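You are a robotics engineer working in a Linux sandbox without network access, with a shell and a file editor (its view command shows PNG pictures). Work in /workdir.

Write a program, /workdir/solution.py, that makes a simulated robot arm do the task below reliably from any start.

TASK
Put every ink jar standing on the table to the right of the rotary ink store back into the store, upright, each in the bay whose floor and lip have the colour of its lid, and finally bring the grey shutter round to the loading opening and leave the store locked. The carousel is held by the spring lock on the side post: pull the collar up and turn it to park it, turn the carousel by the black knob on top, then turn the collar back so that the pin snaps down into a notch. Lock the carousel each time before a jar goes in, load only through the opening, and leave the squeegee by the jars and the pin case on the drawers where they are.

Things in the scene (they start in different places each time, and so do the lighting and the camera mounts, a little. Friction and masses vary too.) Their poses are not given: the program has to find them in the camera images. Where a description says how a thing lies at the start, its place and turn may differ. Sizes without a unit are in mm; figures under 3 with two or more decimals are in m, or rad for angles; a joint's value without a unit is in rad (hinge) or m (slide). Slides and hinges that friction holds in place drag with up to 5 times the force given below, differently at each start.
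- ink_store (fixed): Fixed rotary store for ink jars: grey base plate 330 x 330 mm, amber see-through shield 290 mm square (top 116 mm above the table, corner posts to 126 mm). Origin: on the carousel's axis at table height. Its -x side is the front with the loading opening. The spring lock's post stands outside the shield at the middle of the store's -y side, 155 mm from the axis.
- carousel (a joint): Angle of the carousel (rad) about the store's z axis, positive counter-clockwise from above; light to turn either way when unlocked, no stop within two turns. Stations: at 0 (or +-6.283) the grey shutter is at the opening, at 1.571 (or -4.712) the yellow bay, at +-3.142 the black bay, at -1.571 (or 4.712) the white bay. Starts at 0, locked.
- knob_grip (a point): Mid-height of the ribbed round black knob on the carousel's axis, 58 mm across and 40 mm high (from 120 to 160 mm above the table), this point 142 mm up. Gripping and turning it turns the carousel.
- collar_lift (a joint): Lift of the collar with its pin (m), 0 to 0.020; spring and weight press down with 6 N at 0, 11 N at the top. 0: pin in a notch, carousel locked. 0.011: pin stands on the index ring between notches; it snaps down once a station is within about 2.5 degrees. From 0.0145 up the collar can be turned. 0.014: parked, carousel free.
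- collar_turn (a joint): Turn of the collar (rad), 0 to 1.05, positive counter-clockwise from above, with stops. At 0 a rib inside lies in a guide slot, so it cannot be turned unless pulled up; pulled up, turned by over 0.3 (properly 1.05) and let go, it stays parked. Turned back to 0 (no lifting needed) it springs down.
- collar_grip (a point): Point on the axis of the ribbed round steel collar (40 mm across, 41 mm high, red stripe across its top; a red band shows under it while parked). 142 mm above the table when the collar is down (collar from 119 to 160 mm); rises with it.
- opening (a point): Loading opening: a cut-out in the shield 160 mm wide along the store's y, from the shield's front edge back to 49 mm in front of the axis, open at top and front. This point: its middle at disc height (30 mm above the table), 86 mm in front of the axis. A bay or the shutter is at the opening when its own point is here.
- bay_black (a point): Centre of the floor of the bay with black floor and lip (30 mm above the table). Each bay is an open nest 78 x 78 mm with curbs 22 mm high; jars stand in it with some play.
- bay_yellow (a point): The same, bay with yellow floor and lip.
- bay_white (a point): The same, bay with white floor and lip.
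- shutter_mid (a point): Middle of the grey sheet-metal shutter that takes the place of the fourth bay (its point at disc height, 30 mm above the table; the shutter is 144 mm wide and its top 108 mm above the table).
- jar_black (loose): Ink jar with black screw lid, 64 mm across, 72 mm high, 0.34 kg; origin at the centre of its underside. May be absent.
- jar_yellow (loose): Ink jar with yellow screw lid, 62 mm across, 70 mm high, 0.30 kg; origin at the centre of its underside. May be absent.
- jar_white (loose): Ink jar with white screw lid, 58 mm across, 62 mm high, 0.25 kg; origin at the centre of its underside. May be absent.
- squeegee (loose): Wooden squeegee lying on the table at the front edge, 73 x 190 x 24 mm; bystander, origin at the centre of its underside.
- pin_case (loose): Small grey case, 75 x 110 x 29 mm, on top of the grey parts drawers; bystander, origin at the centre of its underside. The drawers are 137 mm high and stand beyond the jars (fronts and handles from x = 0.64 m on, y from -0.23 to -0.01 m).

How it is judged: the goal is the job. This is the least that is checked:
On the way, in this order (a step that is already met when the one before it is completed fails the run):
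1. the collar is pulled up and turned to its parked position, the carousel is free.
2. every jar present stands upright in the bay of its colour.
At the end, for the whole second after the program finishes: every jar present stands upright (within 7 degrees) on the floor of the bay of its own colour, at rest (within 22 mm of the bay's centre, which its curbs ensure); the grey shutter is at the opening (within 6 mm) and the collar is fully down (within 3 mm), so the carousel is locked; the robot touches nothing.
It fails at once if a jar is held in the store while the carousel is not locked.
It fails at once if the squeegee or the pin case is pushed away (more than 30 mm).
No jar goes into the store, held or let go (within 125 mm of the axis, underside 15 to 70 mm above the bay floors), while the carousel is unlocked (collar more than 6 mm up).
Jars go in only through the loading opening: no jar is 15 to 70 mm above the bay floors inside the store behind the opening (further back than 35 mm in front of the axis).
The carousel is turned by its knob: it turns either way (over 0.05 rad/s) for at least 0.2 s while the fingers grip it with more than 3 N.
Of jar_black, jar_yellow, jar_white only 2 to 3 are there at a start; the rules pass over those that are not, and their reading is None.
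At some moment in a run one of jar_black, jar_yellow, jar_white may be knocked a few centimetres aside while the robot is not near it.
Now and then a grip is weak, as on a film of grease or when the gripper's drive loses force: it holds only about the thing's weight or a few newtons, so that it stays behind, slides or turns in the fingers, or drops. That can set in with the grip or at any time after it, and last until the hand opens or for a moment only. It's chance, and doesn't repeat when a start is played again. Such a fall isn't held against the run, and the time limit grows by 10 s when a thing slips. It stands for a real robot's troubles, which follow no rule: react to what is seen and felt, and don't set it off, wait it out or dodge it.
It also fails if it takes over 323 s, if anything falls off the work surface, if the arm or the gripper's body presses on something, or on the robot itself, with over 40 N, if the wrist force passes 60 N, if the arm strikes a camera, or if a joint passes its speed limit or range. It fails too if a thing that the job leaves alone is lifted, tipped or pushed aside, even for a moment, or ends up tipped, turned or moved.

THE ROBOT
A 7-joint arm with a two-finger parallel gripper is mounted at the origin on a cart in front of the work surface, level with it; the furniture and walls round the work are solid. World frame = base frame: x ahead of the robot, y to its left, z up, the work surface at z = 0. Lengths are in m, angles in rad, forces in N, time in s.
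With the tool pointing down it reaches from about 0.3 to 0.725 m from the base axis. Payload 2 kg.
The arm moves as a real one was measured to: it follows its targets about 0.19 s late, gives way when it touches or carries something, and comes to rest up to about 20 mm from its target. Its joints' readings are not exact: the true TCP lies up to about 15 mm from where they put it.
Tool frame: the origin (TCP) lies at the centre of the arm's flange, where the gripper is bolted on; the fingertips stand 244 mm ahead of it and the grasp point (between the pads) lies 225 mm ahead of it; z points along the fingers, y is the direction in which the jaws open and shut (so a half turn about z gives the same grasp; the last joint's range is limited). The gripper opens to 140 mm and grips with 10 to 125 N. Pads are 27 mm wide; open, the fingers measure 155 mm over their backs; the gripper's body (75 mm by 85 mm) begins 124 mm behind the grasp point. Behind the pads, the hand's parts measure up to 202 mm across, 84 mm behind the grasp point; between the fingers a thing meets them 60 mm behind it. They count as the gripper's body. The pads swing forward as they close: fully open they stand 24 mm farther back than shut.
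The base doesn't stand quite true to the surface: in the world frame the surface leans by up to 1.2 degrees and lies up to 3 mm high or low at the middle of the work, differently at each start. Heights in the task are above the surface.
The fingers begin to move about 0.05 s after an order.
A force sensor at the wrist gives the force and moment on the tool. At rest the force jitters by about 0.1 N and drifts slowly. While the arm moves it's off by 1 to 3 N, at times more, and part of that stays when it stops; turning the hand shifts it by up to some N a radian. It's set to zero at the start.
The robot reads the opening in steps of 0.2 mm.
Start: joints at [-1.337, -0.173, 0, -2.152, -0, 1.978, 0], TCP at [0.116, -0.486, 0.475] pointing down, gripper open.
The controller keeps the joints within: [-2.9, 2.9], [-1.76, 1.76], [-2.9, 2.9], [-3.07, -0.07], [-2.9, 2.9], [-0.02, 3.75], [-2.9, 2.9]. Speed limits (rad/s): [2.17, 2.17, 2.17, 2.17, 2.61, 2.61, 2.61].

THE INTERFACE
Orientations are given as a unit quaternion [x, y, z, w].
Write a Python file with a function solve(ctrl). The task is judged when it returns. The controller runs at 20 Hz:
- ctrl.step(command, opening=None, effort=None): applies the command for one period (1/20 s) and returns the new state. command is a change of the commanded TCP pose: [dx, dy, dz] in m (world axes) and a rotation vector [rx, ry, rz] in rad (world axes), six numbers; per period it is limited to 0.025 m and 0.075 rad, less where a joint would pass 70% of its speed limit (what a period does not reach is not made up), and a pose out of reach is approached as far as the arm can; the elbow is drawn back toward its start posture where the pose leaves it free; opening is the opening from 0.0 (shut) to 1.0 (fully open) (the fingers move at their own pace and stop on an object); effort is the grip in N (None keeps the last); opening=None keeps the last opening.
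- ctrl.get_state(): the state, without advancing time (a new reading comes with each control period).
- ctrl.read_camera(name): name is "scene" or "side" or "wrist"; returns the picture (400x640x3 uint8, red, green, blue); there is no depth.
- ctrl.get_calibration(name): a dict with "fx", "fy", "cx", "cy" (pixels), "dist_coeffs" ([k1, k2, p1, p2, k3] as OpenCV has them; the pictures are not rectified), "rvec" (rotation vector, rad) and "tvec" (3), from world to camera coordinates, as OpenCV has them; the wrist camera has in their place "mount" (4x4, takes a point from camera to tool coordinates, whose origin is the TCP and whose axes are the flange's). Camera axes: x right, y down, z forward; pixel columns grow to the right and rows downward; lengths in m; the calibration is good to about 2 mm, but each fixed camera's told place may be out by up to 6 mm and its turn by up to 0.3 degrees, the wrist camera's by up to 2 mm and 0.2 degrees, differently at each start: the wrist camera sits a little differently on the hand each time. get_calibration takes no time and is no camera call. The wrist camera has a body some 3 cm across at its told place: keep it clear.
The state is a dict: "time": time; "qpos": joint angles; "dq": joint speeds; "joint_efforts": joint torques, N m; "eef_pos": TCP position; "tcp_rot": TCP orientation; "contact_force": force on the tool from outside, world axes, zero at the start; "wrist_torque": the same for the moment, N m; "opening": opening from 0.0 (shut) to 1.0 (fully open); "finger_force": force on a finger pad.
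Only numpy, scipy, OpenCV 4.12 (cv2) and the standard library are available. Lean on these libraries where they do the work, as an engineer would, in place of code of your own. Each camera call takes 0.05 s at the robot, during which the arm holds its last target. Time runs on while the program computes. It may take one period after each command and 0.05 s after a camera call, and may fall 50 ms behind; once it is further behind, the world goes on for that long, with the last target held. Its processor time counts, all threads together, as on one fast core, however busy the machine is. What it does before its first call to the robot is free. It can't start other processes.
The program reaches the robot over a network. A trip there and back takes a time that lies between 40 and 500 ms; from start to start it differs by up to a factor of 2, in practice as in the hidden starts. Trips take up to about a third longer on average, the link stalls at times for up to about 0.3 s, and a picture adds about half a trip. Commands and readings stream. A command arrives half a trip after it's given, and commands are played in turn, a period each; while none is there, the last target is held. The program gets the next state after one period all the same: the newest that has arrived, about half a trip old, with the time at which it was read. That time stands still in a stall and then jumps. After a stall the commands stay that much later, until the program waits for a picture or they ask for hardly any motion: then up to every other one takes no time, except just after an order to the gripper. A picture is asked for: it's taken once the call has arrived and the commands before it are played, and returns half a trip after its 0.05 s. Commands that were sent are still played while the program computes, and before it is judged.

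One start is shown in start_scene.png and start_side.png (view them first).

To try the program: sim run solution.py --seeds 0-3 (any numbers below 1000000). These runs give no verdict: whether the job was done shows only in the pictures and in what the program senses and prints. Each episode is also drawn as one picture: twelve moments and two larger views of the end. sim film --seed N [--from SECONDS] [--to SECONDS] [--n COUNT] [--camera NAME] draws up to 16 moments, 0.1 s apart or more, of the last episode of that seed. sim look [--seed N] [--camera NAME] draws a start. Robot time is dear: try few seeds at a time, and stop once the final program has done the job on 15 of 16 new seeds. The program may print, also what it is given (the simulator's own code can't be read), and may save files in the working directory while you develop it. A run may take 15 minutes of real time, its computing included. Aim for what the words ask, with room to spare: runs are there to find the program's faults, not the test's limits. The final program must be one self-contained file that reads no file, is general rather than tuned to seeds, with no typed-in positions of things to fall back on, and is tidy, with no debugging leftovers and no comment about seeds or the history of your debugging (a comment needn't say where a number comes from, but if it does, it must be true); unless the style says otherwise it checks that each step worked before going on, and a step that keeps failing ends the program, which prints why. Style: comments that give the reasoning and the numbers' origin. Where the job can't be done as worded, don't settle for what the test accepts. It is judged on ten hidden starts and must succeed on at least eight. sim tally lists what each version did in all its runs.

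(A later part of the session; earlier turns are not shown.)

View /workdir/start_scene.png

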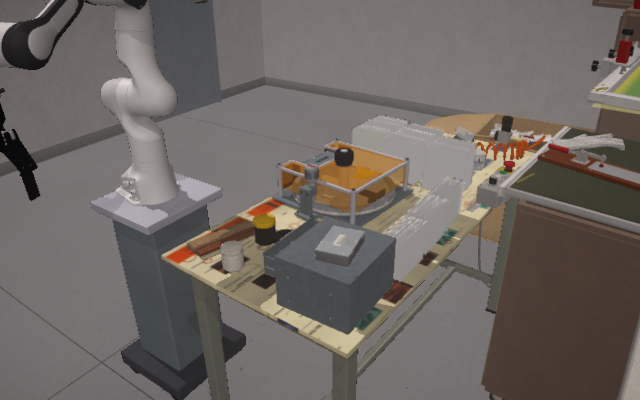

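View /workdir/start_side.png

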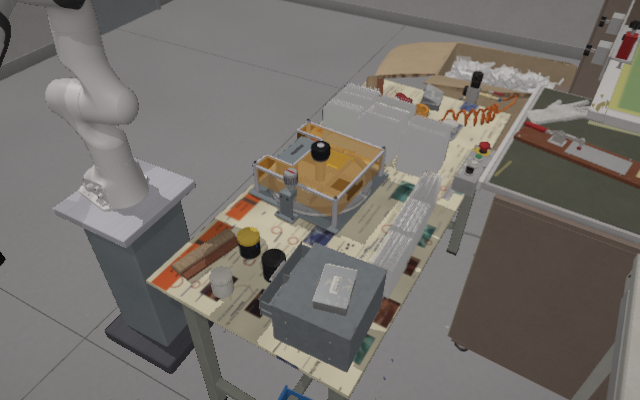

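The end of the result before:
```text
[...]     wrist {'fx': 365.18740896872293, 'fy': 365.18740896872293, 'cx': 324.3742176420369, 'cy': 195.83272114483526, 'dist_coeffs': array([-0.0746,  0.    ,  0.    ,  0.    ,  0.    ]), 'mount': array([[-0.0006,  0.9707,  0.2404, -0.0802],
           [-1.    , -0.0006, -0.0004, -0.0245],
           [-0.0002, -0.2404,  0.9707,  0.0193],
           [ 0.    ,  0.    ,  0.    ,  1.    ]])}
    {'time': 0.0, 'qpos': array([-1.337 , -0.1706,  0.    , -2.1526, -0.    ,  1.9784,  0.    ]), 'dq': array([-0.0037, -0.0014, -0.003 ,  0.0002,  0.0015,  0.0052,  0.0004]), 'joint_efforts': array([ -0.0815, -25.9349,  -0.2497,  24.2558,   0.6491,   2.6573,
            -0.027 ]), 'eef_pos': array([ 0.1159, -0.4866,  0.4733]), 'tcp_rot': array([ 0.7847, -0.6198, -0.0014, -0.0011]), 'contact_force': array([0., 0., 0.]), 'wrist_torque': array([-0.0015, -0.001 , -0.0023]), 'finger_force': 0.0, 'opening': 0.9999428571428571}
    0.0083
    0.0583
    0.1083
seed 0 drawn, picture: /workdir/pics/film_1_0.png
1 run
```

```bash
cd /workdir; cat > lib0.py <<'E'
import numpy as np, cv2, pickle
from scipy.spatial.transform import Rotation as Rot
np.set_printoptions(precision=4,suppress=True,linewidth=160)
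def down(psi): return Rot.from_euler('z',psi)*Rot.from_euler('x',np.pi)
class A:
    def __init__(s,c):
        s.c=c; s.s=c.get_state(); s.p=s.s['eef_pos'].copy(); s.R=Rot.from_quat(s.s['tcp_rot']); s.log=[]; s.shots=[]
    def step(s,d=np.zeros(6),**k):
        s.s=s.c.step(d,**k); s.log.append((s.s,s.p.copy(),s.R.as_quat()))
    def wait(s,t,**k):
        for i in range(int(t*20)): s.step(**k)
    def move(s,p,psi,v=.25,w=.9):
        p=np.array(p,float); R=down(psi) if np.isscalar(psi) else psi; dp=p-s.p; dr=(R*s.R.inv()).as_rotvec()
        n=int(max(np.linalg.norm(dp)/v,np.linalg.norm(dr)/w,.25)*20*1.5)+1
        u=np.linspace(0,1,n+1); u=np.diff(u*u*(3-2*u))
        for a in u:
            s.p=s.p+dp*a; s.R=Rot.from_rotvec(dr*a)*s.R; s.step(np.r_[dp*a,dr*a])
    def shot(s,tag,cams=('wrist',)):
        for n in cams:
            im=s.c.read_camera(n); s.step()
            s.shots.append((tag,n,im,s.s))
        print(tag,round(s.s['time'],2),s.p,'err',(s.s['eef_pos']-s.p)*1000,(Rot.from_quat(s.s['tcp_rot'])*s.R.inv()).as_rotvec(),s.s['contact_force'],s.s['qpos'])
    def save(s,f):
        pickle.dump(dict(shots=s.shots,log=s.log,cal={n:s.c.get_calibration(n) for n in('scene','side','wrist')}),open(f,'wb'))
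E
cat lib0.py - > e1.py <<'E'
def solve(ctrl):
    a=A(ctrl); a.shot('start',('scene','side'))
    a.move([.45,-.12,.55],0); a.wait(1); a.shot('jars')
    a.move([.50,.15,.55],0); a.wait(1); a.shot('store')
    a.move([.55,.15,.46],0); a.wait(1); a.shot('store2',('wrist','side','scene'))
    a.move([.55,.05,.46],0); a.wait(1); a.shot('collar')
    a.move([.55,.05,.46],1.5); a.wait(1); a.shot('collar90')
    a.move([.5,.15,.46],1.5); a.wait(1); a.shot('store90')
    a.move([.5,.15,.46],0); a.move([.5,.15,.46],-1.5); a.wait(1); a.shot('store-90')
    a.move([.5,-.12,.46],0); a.wait(1); a.shot('jars2')
    a.wait(1.5,opening=0.0); a.shot('shut')
    import time
    a.save('d/e1_%d.pkl'%int(ctrl.get_calibration('scene')['fx']*100))
E
sim run e1.py --seeds 0-1; ls d
```

```text
seed 0: ran (30.72 s)
  peaks (forces smoothed over 0.04 s; joint_speed as a share of its limit): {'wrist_N': 2.07, 'joint_speed': 0.46}
  printed:
    start 0.41 [ 0.1159 -0.4866  0.4733] err [ 0.0033  0.002  -0.0059] [ 0. -0.  0.] [-0.1982 -0.1143  0.117 ] [-1.337  -0.1706  0.     -2.1526  0.      1.9784 -0.    ]
    jars 4.68 [ 0.45 -0.12  0.55] err [-3.1246  1.7439 -5.1489] [ 0.0083 -0.0221 -0.0072] [-3.3567 -1.5078 -0.03  ] [-0.4877 -0.325   0.1964 -2.1223  0.0793  1.8212 -0.3126]
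    store 7.56 [0.5  0.15 0.55] err [-3.3819 -1.6505 -4.8084] [ 0.0191 -0.0145  0.0187] [-3.0049 -1.2767 -0.2128] [ 0.0068 -0.1517  0.2615 -1.9467  0.0556  1.8186  0.234 ]
    store2 9.88 [0.55 0.15 0.46] err [-0.0931 -1.1433 -7.1077] [0.014  0.0174 0.0178] [-3.1275 -1.7474 -0.0954] [ 0.1273  0.054   0.1376 -1.9422  0.0115  1.9823  0.2422]
    collar 11.71 [0.55 0.05 0.46] err [ 7.0625 -0.4879 -4.0506] [ 0.0074  0.0143 -0.0207] [-3.0991 -1.2358 -0.1071] [ 0.0768  0.0202  0.0109 -1.9757  0.0093  1.9823  0.1046]
    collar90 15.43 [0.55 0.05 0.46] err [ 6.6734  1.1569 -4.6292] [ 0.0072  0.0155 -0.0205] [-1.9509 -4.9456 -0.2056] [ 0.0797  0.0202  0.0109 -1.9769  0.0093  1.9823 -1.3926]
    store90 17.37 [0.5  0.15 0.46] err [ 5.8048  0.2158 -3.6019] [-0.0037  0.0234  0.019 ] [-1.8207 -4.7825 -0.1839] [ 0.2084 -0.0722  0.078  -2.0822  0.0092  1.9868 -1.2367]
    store-90 23.69 [0.5  0.15 0.46] err [ 6.088   0.5092 -3.6844] [-0.0011  0.0193  0.0201] [ 0.1384 -0.16   -0.1817] [ 0.2289 -0.0722  0.0582 -2.0836  0.0093  1.9926  1.763 ]
    jars2 27.62 [ 0.5  -0.12  0.46] err [-5.2842  3.4214 -2.352 ] [ 0.0071  0.007  -0.0174] [-3.0392 -1.0637 -0.0763] [-0.0337 -0.1373 -0.1905 -2.1532 -0.0227  2.01   -0.1952]
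    shut 29.34 [ 0.5  -0.12  0.46] err [-5.3704  3.1667 -2.2307] [-0.0026  0.0089 -0.0156] [-2.9316 -1.088   0.0292] [-0.1077 -0.136  -0.1188 -2.1532 -0.0227  2.01   -0.1999]
seed 1: ran (31.48 s)
  peaks (forces smoothed over 0.04 s; joint_speed as a share of its limit): {'wrist_N': 1.92, 'joint_speed': 0.46}
  printed:
    start 0.53 [ 0.1159 -0.4866  0.4733] err [0.0124 0.0013 0.0071] [-0. -0.  0.] [0.1048 0.0956 0.0185] [-1.337  -0.1706  0.     -2.1526  0.      1.9784  0.    ]
    jars 4.87 [ 0.45 -0.12  0.55] err [-3.1139  1.7229 -5.1534] [ 0.0085 -0.0221 -0.0069] [ 0.5973  2.2858 -0.0332] [-0.4864 -0.3248  0.1952 -2.1223  0.079   1.8211 -0.3126]
    store 7.82 [0.5  0.15 0.55] err [-3.35   -1.6485 -4.8263] [ 0.0192 -0.0145  0.0187] [0.4778 2.1836 0.4095] [ 0.0088 -0.1515  0.2597 -1.9466  0.0553  1.8186  0.2342]
    store2 10.36 [0.55 0.15 0.46] err [-0.0678 -1.1549 -7.1318] [0.014  0.0175 0.0178] [0.5341 2.2919 0.15  ] [ 0.1276  0.0541  0.1372 -1.9422  0.0115  1.9823  0.2422]
    collar 12.3 [0.55 0.05 0.46] err [ 7.0496 -0.4357 -4.0387] [ 0.0075  0.0143 -0.0217] [0.9337 2.3891 0.1134] [ 0.0776  0.0201  0.0101 -1.9757  0.0095  1.9823  0.1056]
    collar90 16.09 [0.55 0.05 0.46] err [ 6.6784  1.0774 -4.621 ] [ 0.0073  0.0155 -0.0206] [-1.6504  2.9075 -0.054 ] [ 0.0804  0.0201  0.0101 -1.9769  0.0095  1.9823 -1.3928]
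    store90 18.08 [0.5  0.15 0.46] err [ 5.7896  0.2205 -3.5832] [-0.0035  0.0234  0.019 ] [-1.3865  3.5431  0.1314] [ 0.2088 -0.0723  0.0777 -2.0823  0.0095  1.9867 -1.2367]
    store-90 24.48 [0.5  0.15 0.46] err [ 6.0724  0.5088 -3.67  ] [-0.0009  0.0194  0.0201] [ 0.0431  0.0616 -0.0519] [ 0.2292 -0.0723  0.058  -2.0836  0.0095  1.9926  1.7629]
    jars2 28.27 [ 0.5  -0.12  0.46] err [-5.3104  3.3814 -2.3268] [ 0.007   0.007  -0.0175] [ 0.9088  2.4475 -0.0056] [-0.0346 -0.1374 -0.1897 -2.1533 -0.0227  2.0099 -0.1952]
    shut 30.05 [ 0.5  -0.12  0.46] err [-5.3825  3.159  -2.2625] [-0.0026  0.009  -0.0157] [0.7068 2.3728 0.0319] [-0.1081 -0.1359 -0.1184 -2.1533 -0.0227  2.0099 -0.1999]
seed 0 drawn, picture: /workdir/pics/film_3_0.png
seed 1 drawn, picture: /workdir/pics/film_3_1.png
2 run
e1_50952.pkl
```

```bash
cd /workdir; cat > mont.py <<'E'
import pickle,sys,cv2,numpy as np
def mont(ims,f,cols=2,scale=1):
    ims=list(ims)
    while len(ims)%cols: ims.append(ims[0]*0)
    m=np.vstack([np.hstack(ims[i:i+cols]) for i in range(0,len(ims),cols)])
    if scale!=1: m=cv2.resize(m,None,fx=scale,fy=scale,interpolation=cv2.INTER_AREA if scale<1 else cv2.INTER_CUBIC)
    cv2.imwrite(f,m)
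if __name__=='__main__':
    d=pickle.load(open(sys.argv[1],'rb')); sh=d['shots']
    idx=eval(sys.argv[2]) if len(sys.argv)>2 else range(len(sh))
    ims=[]
    for i in idx:
        im=sh[i][2][:,:,::-1].copy(); cv2.putText(im,f'{i} {sh[i][0]}',(5,15),0,.5,(0,0,255),1); ims.append(im)
    mont(ims,'m.png',int(sys.argv[3]) if len(sys.argv)>3 else 2,float(sys.argv[4]) if len(sys.argv)>4 else 1)
E
python3 mont.py d/e1_50952.pkl "[2,3,4,7,8,9,10,11,12]" 3
```

View /workdir/m.png

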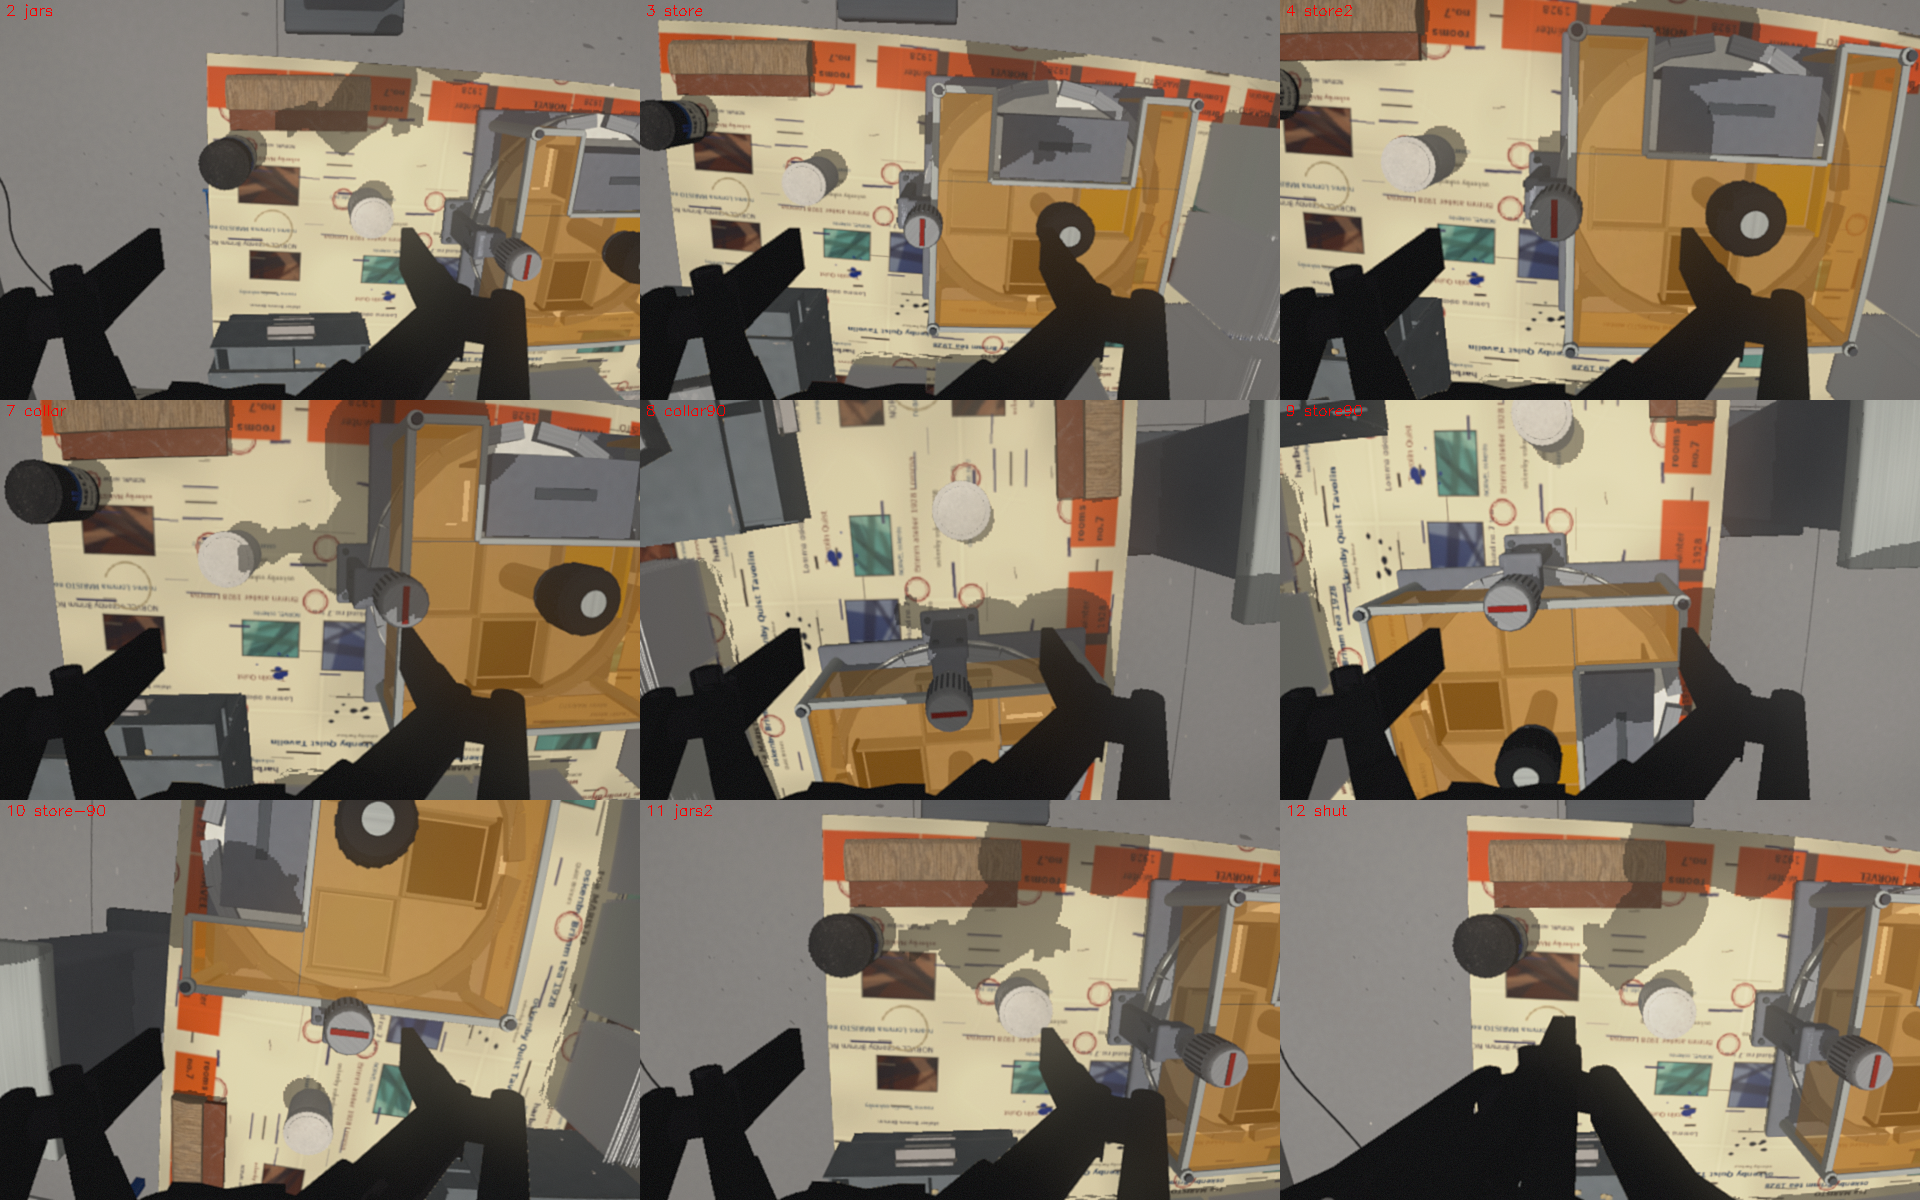

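```bash
cd /workdir; cat > vz.py <<'E'
import pickle,sys,cv2,numpy as np
from scipy.spatial.transform import Rotation as Rot
from mont import mont
np.set_printoptions(precision=4,suppress=True,linewidth=160)
def cam(d,sh):
    c=d['cal'][sh[1]]; K=np.array([[c['fx'],0,c['cx']],[0,c['fy'],c['cy']],[0,0,1]])
    if sh[1]=='wrist':
        T=np.eye(4);T[:3,:3]=Rot.from_quat(sh[3]['tcp_rot']).as_matrix();T[:3,3]=sh[3]['eef_pos']
        W=np.linalg.inv(T@c['mount']); return K,c['dist_coeffs'],cv2.Rodrigues(W[:3,:3])[0],W[:3,3]
    return K,c['dist_coeffs'],c['rvec'],c['tvec']
def ortho(d,sh,z,x0,x1,y0,y1,res=.001):
    K,D,r,t=cam(d,sh)
    X,Y=np.meshgrid(np.arange(x0,x1,res),np.arange(y0,y1,res),indexing='ij')
    P=np.stack([X,Y,X*0+z],-1)
    uv=cv2.projectPoints(P.reshape(-1,3),r,t,K,D)[0].reshape(X.shape+(2,)).astype('f4')
    return cv2.remap(sh[2],uv,None,cv2.INTER_CUBIC)[:,:,::-1].copy()
E
python3 -c "
from vz import *
d=pickle.load(open('d/e1_50952.pkl','rb'))
mont([ortho(d,d['shots'][i],z,.3,.75,-.05,.4,.00075) for z in (.16,.116) for i in (3,4,9)],'m.png',3)
cv2.imwrite('m2.png',cv2.resize(d['shots'][4][2][:,:,::-1],None,fx=2.5,fy=2.5,interpolation=cv2.INTER_CUBIC))
"
```

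View /workdir/m.png

View /workdir/m2.png

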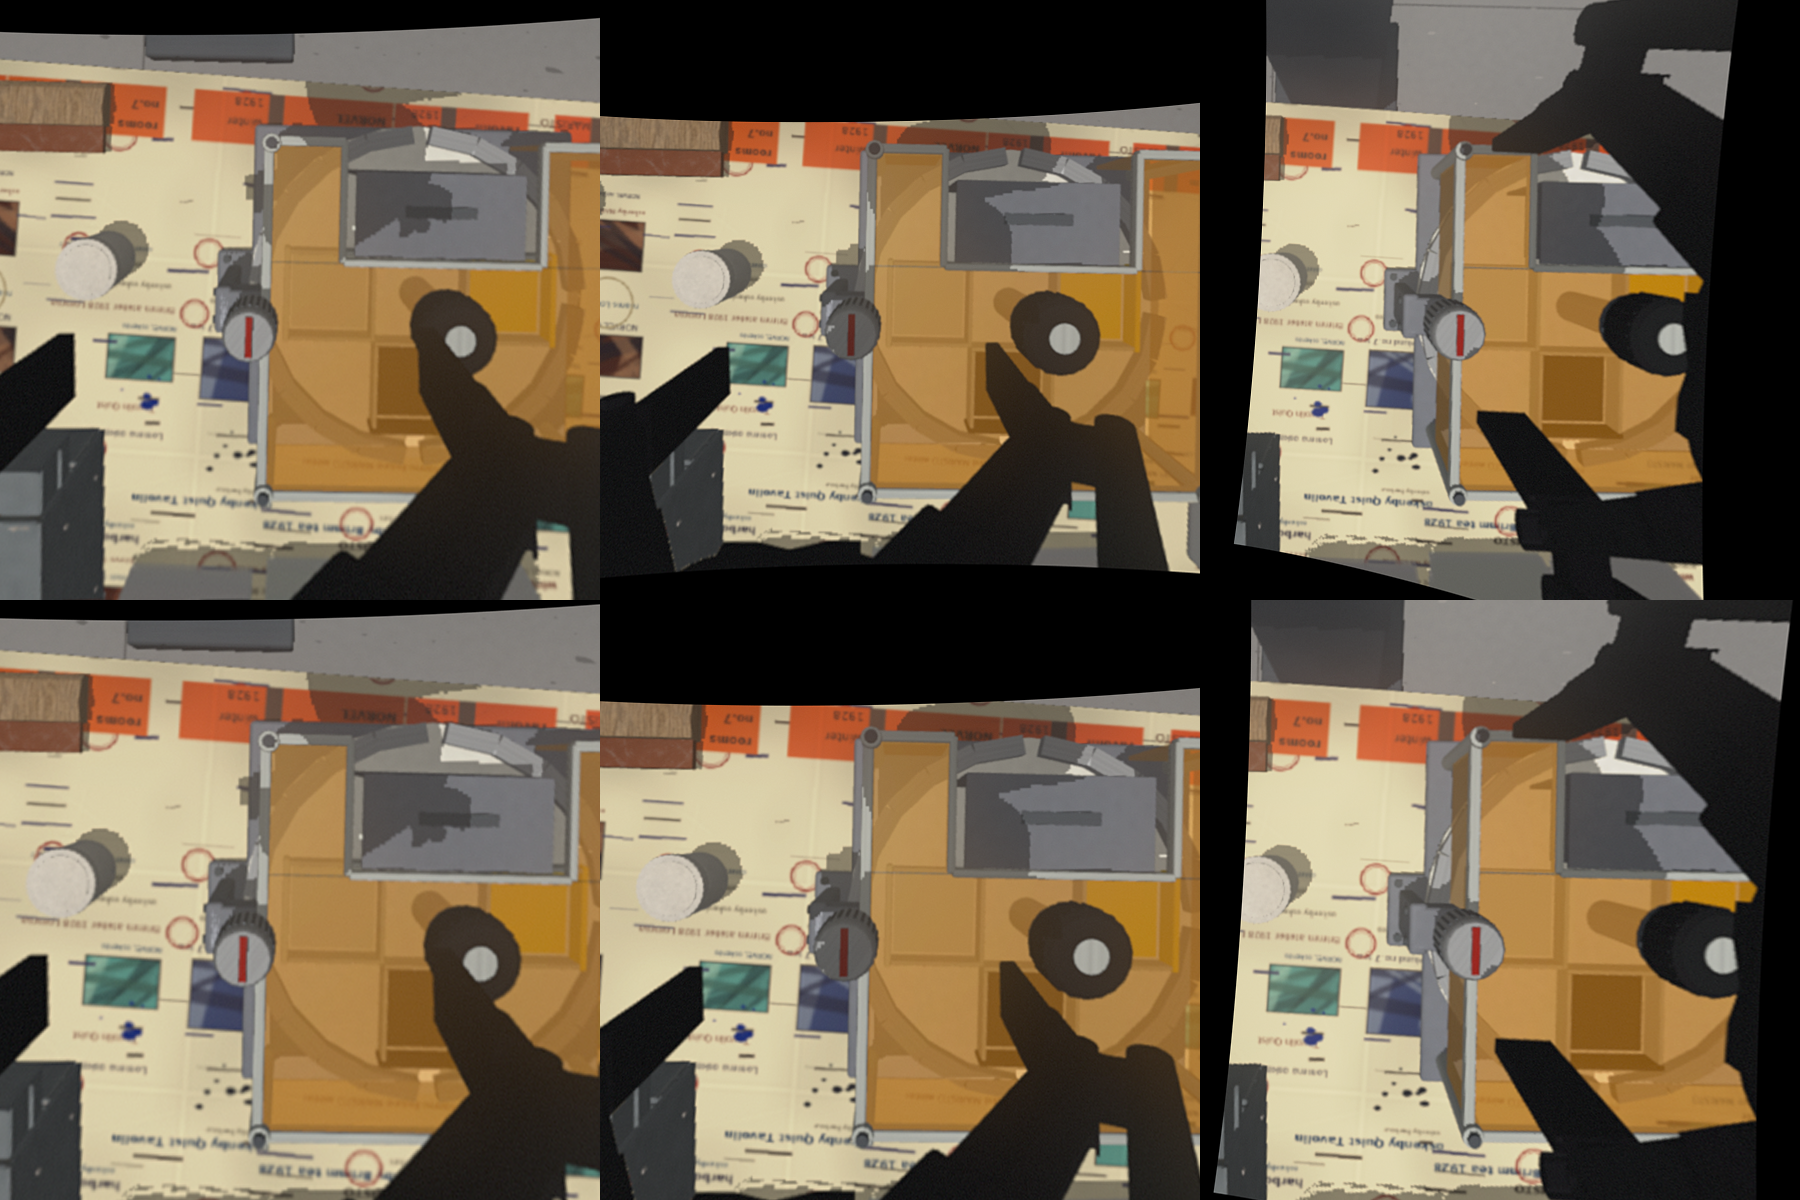

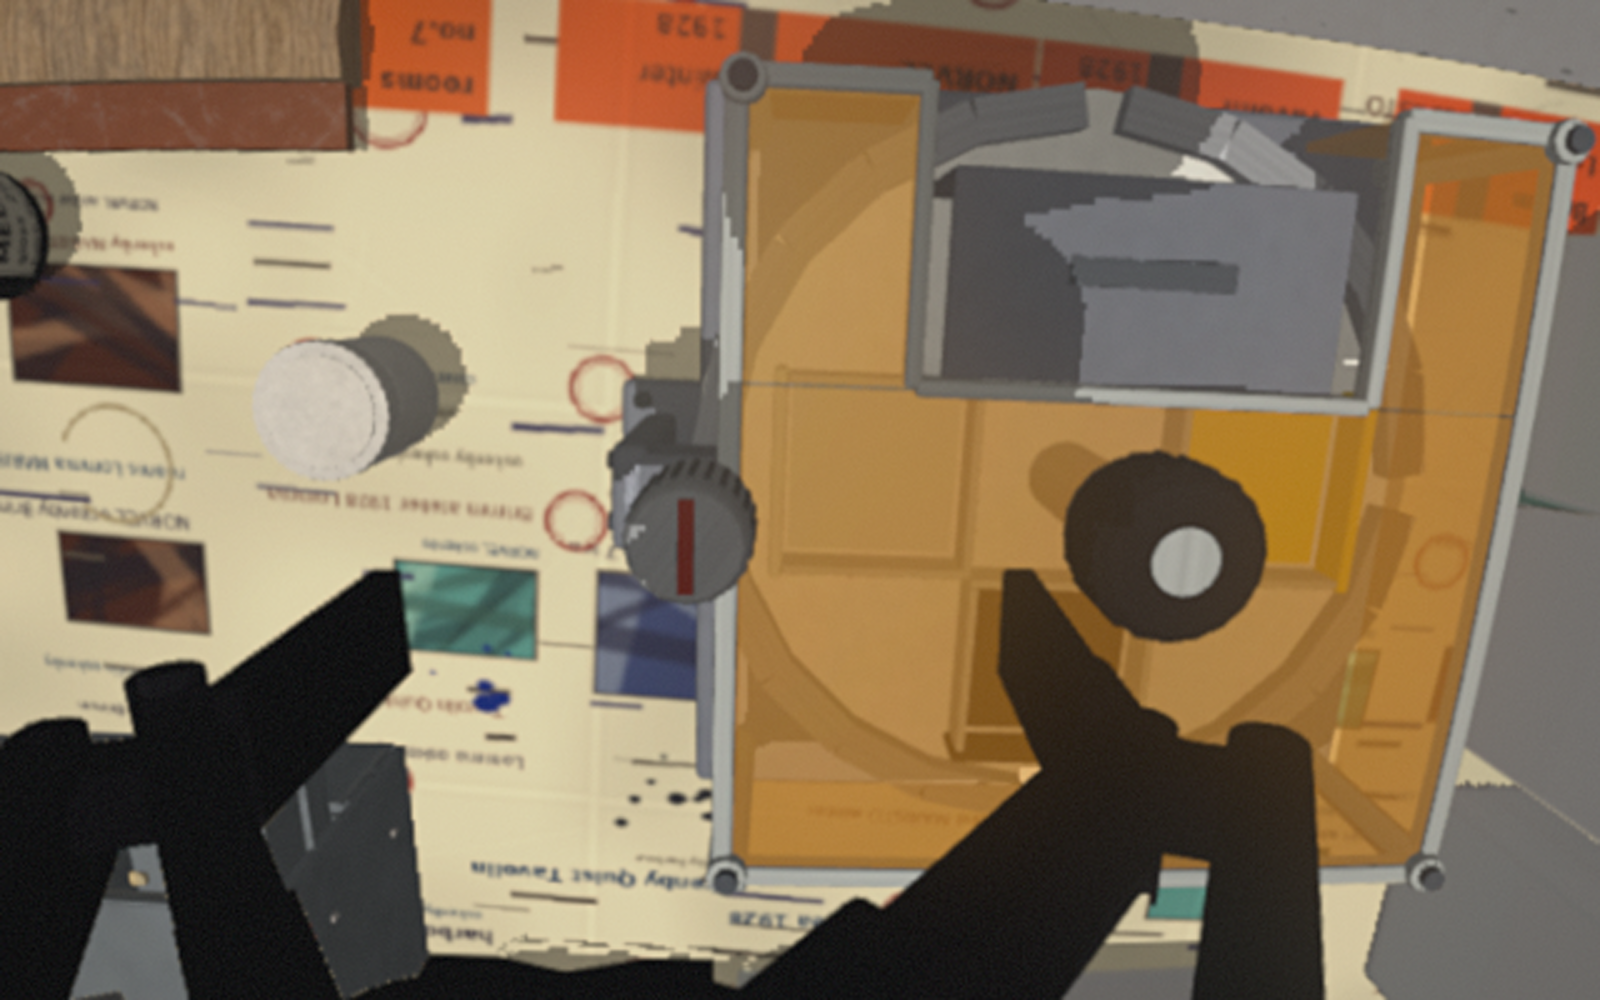

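```bash
cd /workdir; cat > kin.py <<'E'
import numpy as np
from scipy.spatial.transform import Rotation as Rot
DH=[(0,.333,0),(0,0,-np.pi/2),(0,.316,np.pi/2),(.0825,0,np.pi/2),(-.0825,.384,-np.pi/2),(0,0,np.pi/2),(.088,.107,np.pi/2)]
def fk(q):
    T=np.eye(4);Z=[];O=[]
    for (a,d,al),t in zip(DH,q):
        c,s,ca,sa=np.cos(t),np.sin(t),np.cos(al),np.sin(al)
        T=T@np.array([[c,-s,0,a],[s*ca,c*ca,-sa,-d*sa],[s*sa,c*sa,ca,d*ca],[0,0,0,1]])
        Z.append(T[:3,2]);O.append(T[:3,3])
    Z=np.array(Z);O=np.array(O)
    return T,np.vstack([np.cross(Z,T[:3,3]-O).T,Z.T])
E
python3 -c "
from vz import *; from kin import *
d=pickle.load(open('d/e1_50952.pkl','rb'))
L=d['log']
for i in (0,100,300):
  s=L[i][0];T,J=fk(s['qpos']);print(T[:3,3]-s['eef_pos'],(Rot.from_matrix(T[:3,:3]).inv()*Rot.from_quat(s['tcp_rot'])).as_rotvec())
np.set_printoptions(precision=3,suppress=True,linewidth=220)
for i in list(range(60,230,2)):
  s,p,r=L[i]
  print(i,round(s['time'],2),p,np.round((s['eef_pos']-p)*1000,1),np.round((Rot.from_quat(s['tcp_rot'])*Rot.from_quat(r).inv()).as_rotvec()*1000),s['qpos'])
"
```

```text
[-0.  0. -0.] [ 0.  0. -0.]
[ 0.  0. -0.] [ 0.  0. -0.]
[-0. -0. -0.] [ 0.  0. -0.]
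60 3.48 [ 0.449 -0.121  0.55 ] [-21.5 -14.7  -8.6] [-13. -21. -89.] [-0.635 -0.378  0.28  -2.172  0.1    1.831 -0.304]
62 3.58 [ 0.45 -0.12  0.55] [-15.3  -8.7  -7.5] [ -8. -21. -66.] [-0.614 -0.362  0.28  -2.155  0.1    1.828 -0.309]
64 3.67 [ 0.45 -0.12  0.55] [-9.6 -2.9 -6.5] [ -5. -22. -45.] [-0.598 -0.349  0.28  -2.141  0.1    1.825 -0.312]
66 3.77 [ 0.45 -0.12  0.55] [-5.4  1.2 -5.9] [ -2. -22. -32.] [-0.586 -0.34   0.28  -2.131  0.1    1.823 -0.313]
68 3.88 [ 0.45 -0.12  0.55] [-3.1  3.4 -5.7] [  1. -22. -25.] [-0.576 -0.334  0.277 -2.125  0.1    1.822 -0.313]
70 3.98 [ 0.45 -0.12  0.55] [-2.4  3.7 -5.6] [  3. -22. -22.] [-0.567 -0.331  0.269 -2.123  0.099  1.822 -0.313]
72 4.08 [ 0.45 -0.12  0.55] [-2.5  3.  -5.5] [  5. -22. -21.] [-0.557 -0.33   0.259 -2.122  0.097  1.821 -0.313]
74 4.17 [ 0.45 -0.12  0.55] [-2.7  2.4 -5.4] [  6. -22. -20.] [-0.547 -0.329  0.25  -2.122  0.095  1.821 -0.313]
76 4.28 [ 0.45 -0.12  0.55] [-2.9  2.1 -5.3] [  6. -22. -18.] [-0.537 -0.328  0.24  -2.122  0.092  1.821 -0.313]
78 4.38 [ 0.45 -0.12  0.55] [-2.9  2.  -5.2] [  7. -22. -16.] [-0.528 -0.328  0.232 -2.122  0.09   1.821 -0.313]
80 4.47 [ 0.45 -0.12  0.55] [-3.   2.  -5.2] [  7. -22. -14.] [-0.518 -0.327  0.224 -2.122  0.087  1.821 -0.313]
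82 4.58 [ 0.45 -0.12  0.55] [-3.   2.  -5.2] [  7. -22. -12.] [-0.509 -0.326  0.216 -2.122  0.085  1.821 -0.313]
84 4.92 [ 0.45  -0.119  0.55 ] [-3.2  1.  -5.2] [  9. -22.  -7.] [-0.485 -0.325  0.194 -2.122  0.079  1.821 -0.313]
86 5.01 [ 0.451 -0.114  0.55 ] [-4.3 -4.6 -5.2] [  9. -22.  -6.] [-0.483 -0.324  0.192 -2.122  0.078  1.821 -0.313]
88 5.12 [ 0.453 -0.103  0.55 ] [ -6.2 -15.   -5.2] [  9. -22.  -6.] [-0.481 -0.324  0.19  -2.122  0.078  1.821 -0.313]
90 5.22 [ 0.456 -0.089  0.55 ] [ -8.6 -28.6  -5.2] [ 10. -22.  -3.] [-0.475 -0.324  0.187 -2.122  0.077  1.821 -0.313]
92 5.32 [ 0.459 -0.071  0.55 ] [-11.  -42.8  -5.2] [ 10. -22.   5.] [-0.465 -0.324  0.186 -2.122  0.077  1.821 -0.312]
94 5.42 [ 0.463 -0.05   0.55 ] [-13.  -55.5  -5.2] [ 11. -21.  12.] [-0.448 -0.324  0.186 -2.122  0.077  1.82  -0.301]
96 5.52 [ 0.467 -0.027  0.55 ] [-14.4 -65.8  -5.4] [ 10. -21.  15.] [-0.423 -0.324  0.189 -2.122  0.077  1.82  -0.277]
98 5.62 [ 0.472 -0.003  0.55 ] [-15.5 -72.6  -5.6] [  8. -19.  17.] [-0.397 -0.324  0.2   -2.122  0.077  1.82  -0.242]
100 5.72 [0.476 0.021 0.55 ] [-16.5 -76.   -5.6] [  3. -18.  18.] [-0.371 -0.324  0.218 -2.12   0.077  1.82  -0.2  ]
102 5.82 [0.481 0.045 0.55 ] [-17.5 -76.8  -5.2] [ -2. -18.  20.] [-0.343 -0.322  0.239 -2.116  0.077  1.82  -0.153]
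104 5.92 [0.485 0.069 0.55 ] [-18.3 -75.7  -4.9] [ -7. -18.  21.] [-0.313 -0.316  0.261 -2.108  0.077  1.82  -0.103]
106 6.02 [0.489 0.091 0.55 ] [-18.7 -72.8  -4.6] [-10. -19.  22.] [-0.284 -0.306  0.283 -2.096  0.077  1.82  -0.053]
108 6.11 [0.493 0.11  0.55 ] [-18.9 -69.9  -4.5] [-10. -19.  22.] [-0.257 -0.292  0.302 -2.081  0.077  1.82  -0.007]
110 6.22 [0.496 0.126 0.55 ] [-18.  -61.   -4.4] [ -9. -20.  22.] [-0.226 -0.272  0.323 -2.061  0.077  1.82   0.046]
112 6.32 [0.498 0.139 0.55 ] [-16.7 -51.8  -4.5] [ -5. -20.  21.] [-0.198 -0.251  0.338 -2.039  0.077  1.82   0.091]
114 6.42 [0.499 0.147 0.55 ] [-14.8 -40.4  -4.5] [  0. -19.  21.] [-0.172 -0.229  0.35  -2.017  0.077  1.82   0.132]
116 6.52 [0.5  0.15 0.55] [-12.1 -26.8  -4.6] [  7. -18.  20.] [-0.147 -0.207  0.358 -1.996  0.077  1.82   0.166]
118 6.62 [0.5  0.15 0.55] [ -9.2 -14.1  -4.8] [ 13. -17.  20.] [-0.124 -0.187  0.36  -1.977  0.077  1.82   0.193]
120 6.72 [0.5  0.15 0.55] [-6.8 -5.5 -5. ] [ 16. -16.  20.] [-0.107 -0.172  0.36  -1.962  0.074  1.82   0.211]
122 6.81 [0.5  0.15 0.55] [-5.2 -1.3 -5.4] [ 17. -16.  20.] [-0.098 -0.162  0.359 -1.954  0.071  1.82   0.221]
124 6.91 [0.5  0.15 0.55] [-4.1  0.  -5.6] [ 17. -15.  20.] [-0.088 -0.157  0.353 -1.949  0.069  1.82   0.225]
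126 7.02 [0.5  0.15 0.55] [-3.4 -0.7 -5.4] [ 18. -15.  19.] [-0.077 -0.155  0.341 -1.947  0.067  1.82   0.226]
128 7.12 [0.5  0.15 0.55] [-3.2 -1.6 -5.2] [ 18. -15.  19.] [-0.065 -0.154  0.329 -1.947  0.066  1.819  0.226]
130 7.22 [0.5  0.15 0.55] [-3.2 -2.  -4.9] [ 18. -15.  18.] [-0.054 -0.154  0.317 -1.947  0.064  1.819  0.227]
132 7.32 [0.5  0.15 0.55] [-3.3 -1.9 -4.8] [ 19. -15.  18.] [-0.042 -0.154  0.306 -1.947  0.062  1.819  0.228]
134 7.42 [0.5  0.15 0.55] [-3.4 -1.7 -4.7] [ 19. -15.  19.] [-0.031 -0.153  0.296 -1.947  0.061  1.819  0.23 ]
136 7.52 [0.5  0.15 0.55] [-3.4 -1.6 -4.7] [ 19. -15.  19.] [-0.02  -0.153  0.286 -1.947  0.059  1.819  0.231]
138 7.87 [0.501 0.15  0.548] [-4.2 -1.6 -3.3] [ 19. -14.  19.] [ 0.011 -0.151  0.258 -1.947  0.055  1.819  0.234]
140 7.97 [0.507 0.15  0.538] [-10.1  -1.6   7.3] [ 19. -14.  19.] [ 0.013 -0.151  0.256 -1.947  0.055  1.819  0.235]
142 8.07 [0.516 0.15  0.52 ] [-19.8  -1.6  24.7] [ 19. -14.  19.] [ 0.015 -0.151  0.254 -1.947  0.054  1.819  0.235]
144 8.16 [0.528 0.15  0.5  ] [-30.7  -1.8  44.1] [ 18. -12.  19.] [ 0.021 -0.149  0.248 -1.947  0.052  1.819  0.236]
146 8.27 [0.539 0.15  0.48 ] [-38.4  -2.2  57.6] [15. -4. 19.] [ 0.029 -0.136  0.24  -1.947  0.047  1.822  0.237]
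148 8.37 [0.547 0.15  0.466] [-38.4  -2.5  60.5] [13. -2. 18.] [ 0.036 -0.108  0.233 -1.947  0.039  1.846  0.239]
150 8.47 [0.55 0.15 0.46] [-29.6  -2.7  48.2] [14.  0. 18.] [ 0.043 -0.067  0.225 -1.947  0.03   1.885  0.24 ]
152 8.57 [0.55 0.15 0.46] [-17.2  -3.   26.7] [15.  5. 17.] [ 0.049 -0.02   0.216 -1.947  0.021  1.926  0.241]
154 8.67 [0.55 0.15 0.46] [-7.3 -3.4  7. ] [15. 13. 17.] [ 0.056  0.021  0.207 -1.947  0.015  1.96   0.241]
156 8.77 [0.55 0.15 0.46] [-2.  -3.4 -5.6] [16. 20. 16.] [ 0.063  0.047  0.199 -1.947  0.012  1.978  0.241]
158 8.87 [0.55 0.15 0.46] [-0.6 -3.  -9.3] [16. 23. 17.] [ 0.07   0.054  0.193 -1.947  0.012  1.982  0.241]
160 8.97 [0.55 0.15 0.46] [-0.5 -2.1 -8.5] [16. 21. 18.] [ 0.077  0.054  0.187 -1.945  0.012  1.982  0.241]
162 9.07 [0.55 0.15 0.46] [-0.3 -1.3 -7.4] [16. 19. 18.] [ 0.084  0.054  0.181 -1.943  0.012  1.982  0.242]
164 9.17 [0.55 0.15 0.46] [-0.2 -0.9 -7. ] [16. 18. 19.] [ 0.091  0.054  0.175 -1.942  0.012  1.982  0.242]
166 9.27 [0.55 0.15 0.46] [-0.2 -1.  -7. ] [16. 18. 19.] [ 0.097  0.054  0.169 -1.942  0.012  1.982  0.242]
168 9.37 [0.55 0.15 0.46] [-0.1 -1.1 -7. ] [15. 18. 18.] [ 0.102  0.054  0.163 -1.942  0.012  1.982  0.242]
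170 9.47 [0.55 0.15 0.46] [-0.1 -1.2 -7. ] [15. 18. 18.] [ 0.108  0.054  0.157 -1.942  0.012  1.982  0.242]
172 10.07 [0.55 0.15 0.46] [-0.1 -1.1 -7.1] [14. 17. 18.] [ 0.125  0.054  0.14  -1.942  0.012  1.982  0.242]
174 10.41 [0.55  0.148 0.46 ] [-0.1  0.6 -7.1] [14. 17. 18.] [ 0.128  0.054  0.137 -1.942  0.012  1.982  0.242]
176 10.51 [0.55  0.136 0.46 ] [-0.1 12.4 -7.1] [14. 17. 18.] [ 0.128  0.054  0.136 -1.942  0.012  1.982  0.242]
178 10.61 [0.55  0.117 0.46 ] [-0.1 31.8 -7.1] [14. 17. 18.] [ 0.13   0.054  0.135 -1.942  0.012  1.982  0.242]
180 10.71 [0.55  0.094 0.46 ] [ 0.5 52.6 -7.1] [14. 17. 14.] [ 0.131  0.054  0.13  -1.942  0.012  1.982  0.242]
182 10.81 [0.55  0.073 0.46 ] [ 2.4 66.5 -6.7] [12. 16.  1.] [ 0.131  0.053  0.116 -1.942  0.011  1.982  0.242]
184 10.91 [0.55  0.056 0.46 ] [ 5.4 67.9 -5.7] [ 10.  14. -10.] [ 0.13   0.05   0.09  -1.943  0.009  1.982  0.226]
186 11.01 [0.55 0.05 0.46] [ 7.8 53.2 -4.9] [  9.  13. -15.] [ 0.12   0.044  0.062 -1.949  0.009  1.982  0.194]
188 11.11 [0.55 0.05 0.46] [ 9.1 29.7 -4.5] [  8.  13. -19.] [ 0.103  0.036  0.038 -1.957  0.009  1.982  0.156]
190 11.21 [0.55 0.05 0.46] [ 9.2 10.1 -4.2] [  8.  13. -22.] [ 0.087  0.029  0.02  -1.965  0.009  1.982  0.124]
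192 11.31 [0.55 0.05 0.46] [ 8.5  0.1 -4. ] [  8.  13. -23.] [ 0.078  0.024  0.011 -1.97   0.009  1.982  0.108]
194 11.41 [0.55 0.05 0.46] [ 7.7 -1.  -3.8] [  8.  14. -23.] [ 0.077  0.022  0.009 -1.973  0.009  1.982  0.106]
196 11.51 [0.55 0.05 0.46] [ 7.3 -0.6 -3.8] [  8.  14. -22.] [ 0.077  0.02   0.01  -1.975  0.009  1.982  0.106]
198 11.61 [0.55 0.05 0.46] [ 7.1 -0.6 -3.9] [  8.  14. -22.] [ 0.077  0.02   0.01  -1.975  0.009  1.982  0.106]
200 11.71 [0.55 0.05 0.46] [ 7.1 -0.6 -4. ] [  8.  14. -22.] [ 0.077  0.02   0.01  -1.976  0.009  1.982  0.106]
202 11.81 [0.55 0.05 0.46] [ 7.1 -0.6 -4. ] [  8.  14. -22.] [ 0.077  0.02   0.01  -1.976  0.009  1.982  0.106]
204 11.91 [0.55 0.05 0.46] [ 7.1 -0.6 -4. ] [  8.  14. -22.] [ 0.077  0.02   0.01  -1.976  0.009  1.982  0.106]
206 12.01 [0.55 0.05 0.46] [ 7.1 -0.6 -4. ] [  8.  14. -22.] [ 0.077  0.02   0.01  -1.976  0.009  1.982  0.106]
208 12.35 [0.55 0.05 0.46] [ 7.1 -0.4 -4. ] [  7.  14. -23.] [ 0.078  0.02   0.01  -1.976  0.009  1.982  0.106]
210 12.45 [0.55 0.05 0.46] [ 7.  -0.4 -4. ] [  7.  14. -37.] [ 0.078  0.02   0.01  -1.976  0.009  1.982  0.106]
212 12.55 [0.55 0.05 0.46] [ 7.  -0.4 -4. ] [  7.  14. -64.] [ 0.078  0.02   0.01  -1.976  0.009  1.982  0.106]
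214 12.65 [0.55 0.05 0.46] [ 7.  -0.3 -4. ] [  7.  15. -98.] [ 0.078  0.02   0.01  -1.976  0.009  1.982  0.102]
216 12.75 [0.55 0.05 0.46] [ 7.  -0.2 -4. ] [   7.   15. -132.] [ 0.078  0.02   0.01  -1.976  0.009  1.982  0.088]
218 12.85 [0.55 0.05 0.46] [ 7.  -0.2 -4. ] [   6.   15. -165.] [ 0.078  0.02   0.01  -1.976  0.009  1.982  0.064]
220 12.95 [0.55 0.05 0.46] [ 7.  -0.1 -4. ] [   6.   15. -195.] [ 0.078  0.02   0.01  -1.976  0.009  1.982  0.028]
222 13.05 [0.55 0.05 0.46] [ 7.  -0.1 -4. ] [   6.   15. -222.] [ 0.078  0.02   0.01  -1.976  0.009  1.982 -0.017]
224 13.15 [0.55 0.05 0.46] [ 7.  -0.1 -4. ] [   6.   15. -245.] [ 0.078  0.02   0.01  -1.976  0.009  1.982 -0.073]
226 13.25 [0.55 0.05 0.46] [ 7. -0. -4.] [   6.   15. -264.] [ 0.078  0.02   0.01  -1.976  0.009  1.982 -0.136]
228 13.35 [0.55 0.05 0.46] [ 7.  -0.  -4.1] [   6.   15. -280.] [ 0.078  0.02   0.01  -1.976  0.009  1.982 -0.207]
```

```bash
cd /workdir; cat lib0.py - > e2.py <<'E'
def solve(ctrl):
    a=A(ctrl)
    a.move([.5,.15,.48],0); a.wait(3)
    for d in ([.04,0,0],[0,.04,0],[0,0,.04]):
        for s in (1,-2,1):
            a.move(a.p+s*np.array(d),0,v=.08); a.wait(.8)
    for ax in 'xyz':
        for s in (.1,-.1,0):
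            a.move(a.p,Rot.from_euler(ax,s)*down(0),w=.3); a.wait(.8)
    for o in (.7,.55,.42,.28,0,1):
        a.wait(1.2,opening=o); a.shot('o%g'%o)
    a.save('d/e2.pkl')
E
sim run e2.py --seeds 2 | head -3; python3 -c "
from vz import *; from kin import *
d=pickle.load(open('d/e2.pkl','rb'))
L=d['log']
np.set_printoptions(precision=1,suppress=True,linewidth=220)
last=None
for i in range(100,len(L)-1):
  s,p,r=L[i]
  mv=lambda i:np.abs(L[i+1][1]-L[i][1]).max()+np.abs(L[i+1][2]-L[i][2]).max()>1e-9
  if mv(i) and not mv(i-1):
    T,J=fk(s['qpos']); e=np.r_[p-s['eef_pos'],(Rot.from_quat(r)*Rot.from_quat(s['tcp_rot']).inv()).as_rotvec()]
    if last is not None: print(i,'dq',(s['qpos']-last)*1000,'u',np.linalg.pinv(J)@e*1000,'e',e*1000)
    last=s['qpos']
print([(round(s['time'],2),round(s['opening'],3)) for s,_,_ in L[-60::2]])
"
```

```text
seed 2: ran (47.91 s)
  peaks (forces smoothed over 0.04 s; joint_speed as a share of its limit): {'wrist_N': 0.61, 'joint_speed': 0.22}
  printed:
181 dq [ 57.5 120.3 -70.4 131.5 -19.6  -0.    1.6] u [  1.6  13.4   1.9  29.8 -21.1 -26.6  24.1] e [  4.    1.6   4.4 -20.1   5.5 -12.2]
228 dq [  71.6 -194.   -31.4 -211.5   -0.     0.    31.2] u [ -1.1 -24.6   3.9 -18.7  -5.4   1.7  24.5] e [ -6.8  -0.9   3.3  -4.8  -9.2 -19.9]
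260 dq [  8.6  78.7 -28.   82.6  -0.   -0.    0.5] u [ -0.7  12.6   2.5  23.  -16.5  -7.    9.3] e [  5.    1.4   3.7 -13.6  -7.3  -0.9]
292 dq [58.5 36.6  9.2 40.7 -0.   0.  50.6] u [  1.1  14.7   4.8  26.2 -16.9 -12.1  30.8] e [  4.4   3.8   3.6 -14.7  -4.3 -18.1]
339 dq [-46.  -28.  -85.3 -31.9 -12.7  -0.  -88.6] u [ -2.9 -26.4  -2.8 -19.7 -15.1  -3.7 -19. ] e [ -6.6  -5.7   4.1 -11.2  -5.9  19.3]
371 dq [ 8.3 -0.  52.5 -0.   0.  -0.  21.3] u [ 1.   4.   4.5 14.1 -6.3 -7.  27.8] e [  1.6   3.1   4.   -5.3  -4.6 -19.8]
403 dq [ -0.   -6.1  -0.   83.6  -0.  -73.9   0.2] u [  0.9  -5.6   4.4  15.8  -6.5 -34.   27.7] e [ -2.9   1.7   7.4  -9.7  10.6 -20.2]
450 dq [   0.2   41.1    0.  -135.2   -0.   151.8    0.5] u [ 1.5 -3.3  4.  -7.3 -6.4 15.9 27.2] e [ -0.9   2.4  -0.3  -2.8 -13.  -18.8]
481 dq [  0.5 -25.   -0.   50.9   0.  -50.7  -0. ] u [  0.9  -6.2   4.   14.6  -6.7 -34.2  27.4] e [ -2.4   1.6   7.2  -9.7  11.2 -19.7]
508 dq [ 1.   0.  -4.9 -0.  78.2  0.  -0.7] u [  0.6 -13.3  -3.8  -0.1  19.2  -0.8 -25.5] e [-1.7 -1.   7.  20.9 -8.9 14.7]
545 dq [   6.5   -0.     6.2    7.  -164.   -35.9   45. ] u [  1.8   2.2   7.5  23.3 -22.2 -36.8  33.2] e [ -0.3   3.2   6.8 -25.7   6.  -17.7]
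572 dq [-0.   0.  -0.   0.8 61.4 -0.   0. ] u [ -0.2  -6.1  -3.6   7.   17.3   1.8 -16.7] e [ 0.8 -0.6  6.6 20.  -9.3  6.2]
599 dq [  0.    6.2  -2.2  25.6  28.3 -80.5  -3.4] u [ -0.9  15.8  -4.9  33.6  18.3 -37.7 -27.1] e [ 4.3 -0.4  4.5 13.3 24.5 14.8]
636 dq [ -0.   -9.9   0.  -42.9 -26.1 185.8  -0. ] u [ -0.5 -26.7   2.  -26.  -17.4  18.    4.3] e [ -6.4  -1.9   3.3  -9.7 -22.4   4.6]
663 dq [  0.   -0.   -0.    4.   -0.  -66.7   0. ] u [  0.8  -2.6  -2.2  20.2  15.3 -36.9 -13.6] e [-0.6 -0.   7.6  9.2 17.7  5.6]
690 dq [ -0.   -0.    0.   -0.   -0.   -0.  -88.1] u [  1.3  -2.6  -2.7  20.2  15.4 -36.8 -25.4] e [-0.6 -0.   7.6  9.1 17.7 17.4]
727 dq [ -0.    0.   -0.1   0.    2.4  -0.1 156. ] u [ -0.8  -2.5  -0.6  20.3  12.8 -37.   18.6] e [ -0.5  -0.1   7.6   7.4  16.8 -25.5]
[(42.9, 0.28), (43.0, 0.28), (43.1, 0.28), (43.2, 0.28), (43.3, 0.28), (43.62, 0.28), (43.72, 0.28), (43.82, 0.135), (43.92, 0.002), (44.02, 0.0), (44.12, 0.0), (44.22, 0.0), (44.32, 0.0), (44.42, 0.0), (44.52, 0.0), (44.62, 0.0), (44.72, 0.0), (45.03, 0.0), (45.13, 0.0), (45.23, 0.057), (45.33, 0.235), (45.43, 0.412), (45.53, 0.591), (45.63, 0.77), (45.73, 0.948), (45.83, 1.0), (45.93, 1.0), (46.03, 1.0), (46.13, 1.0), (46.23, 1.0)]
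```

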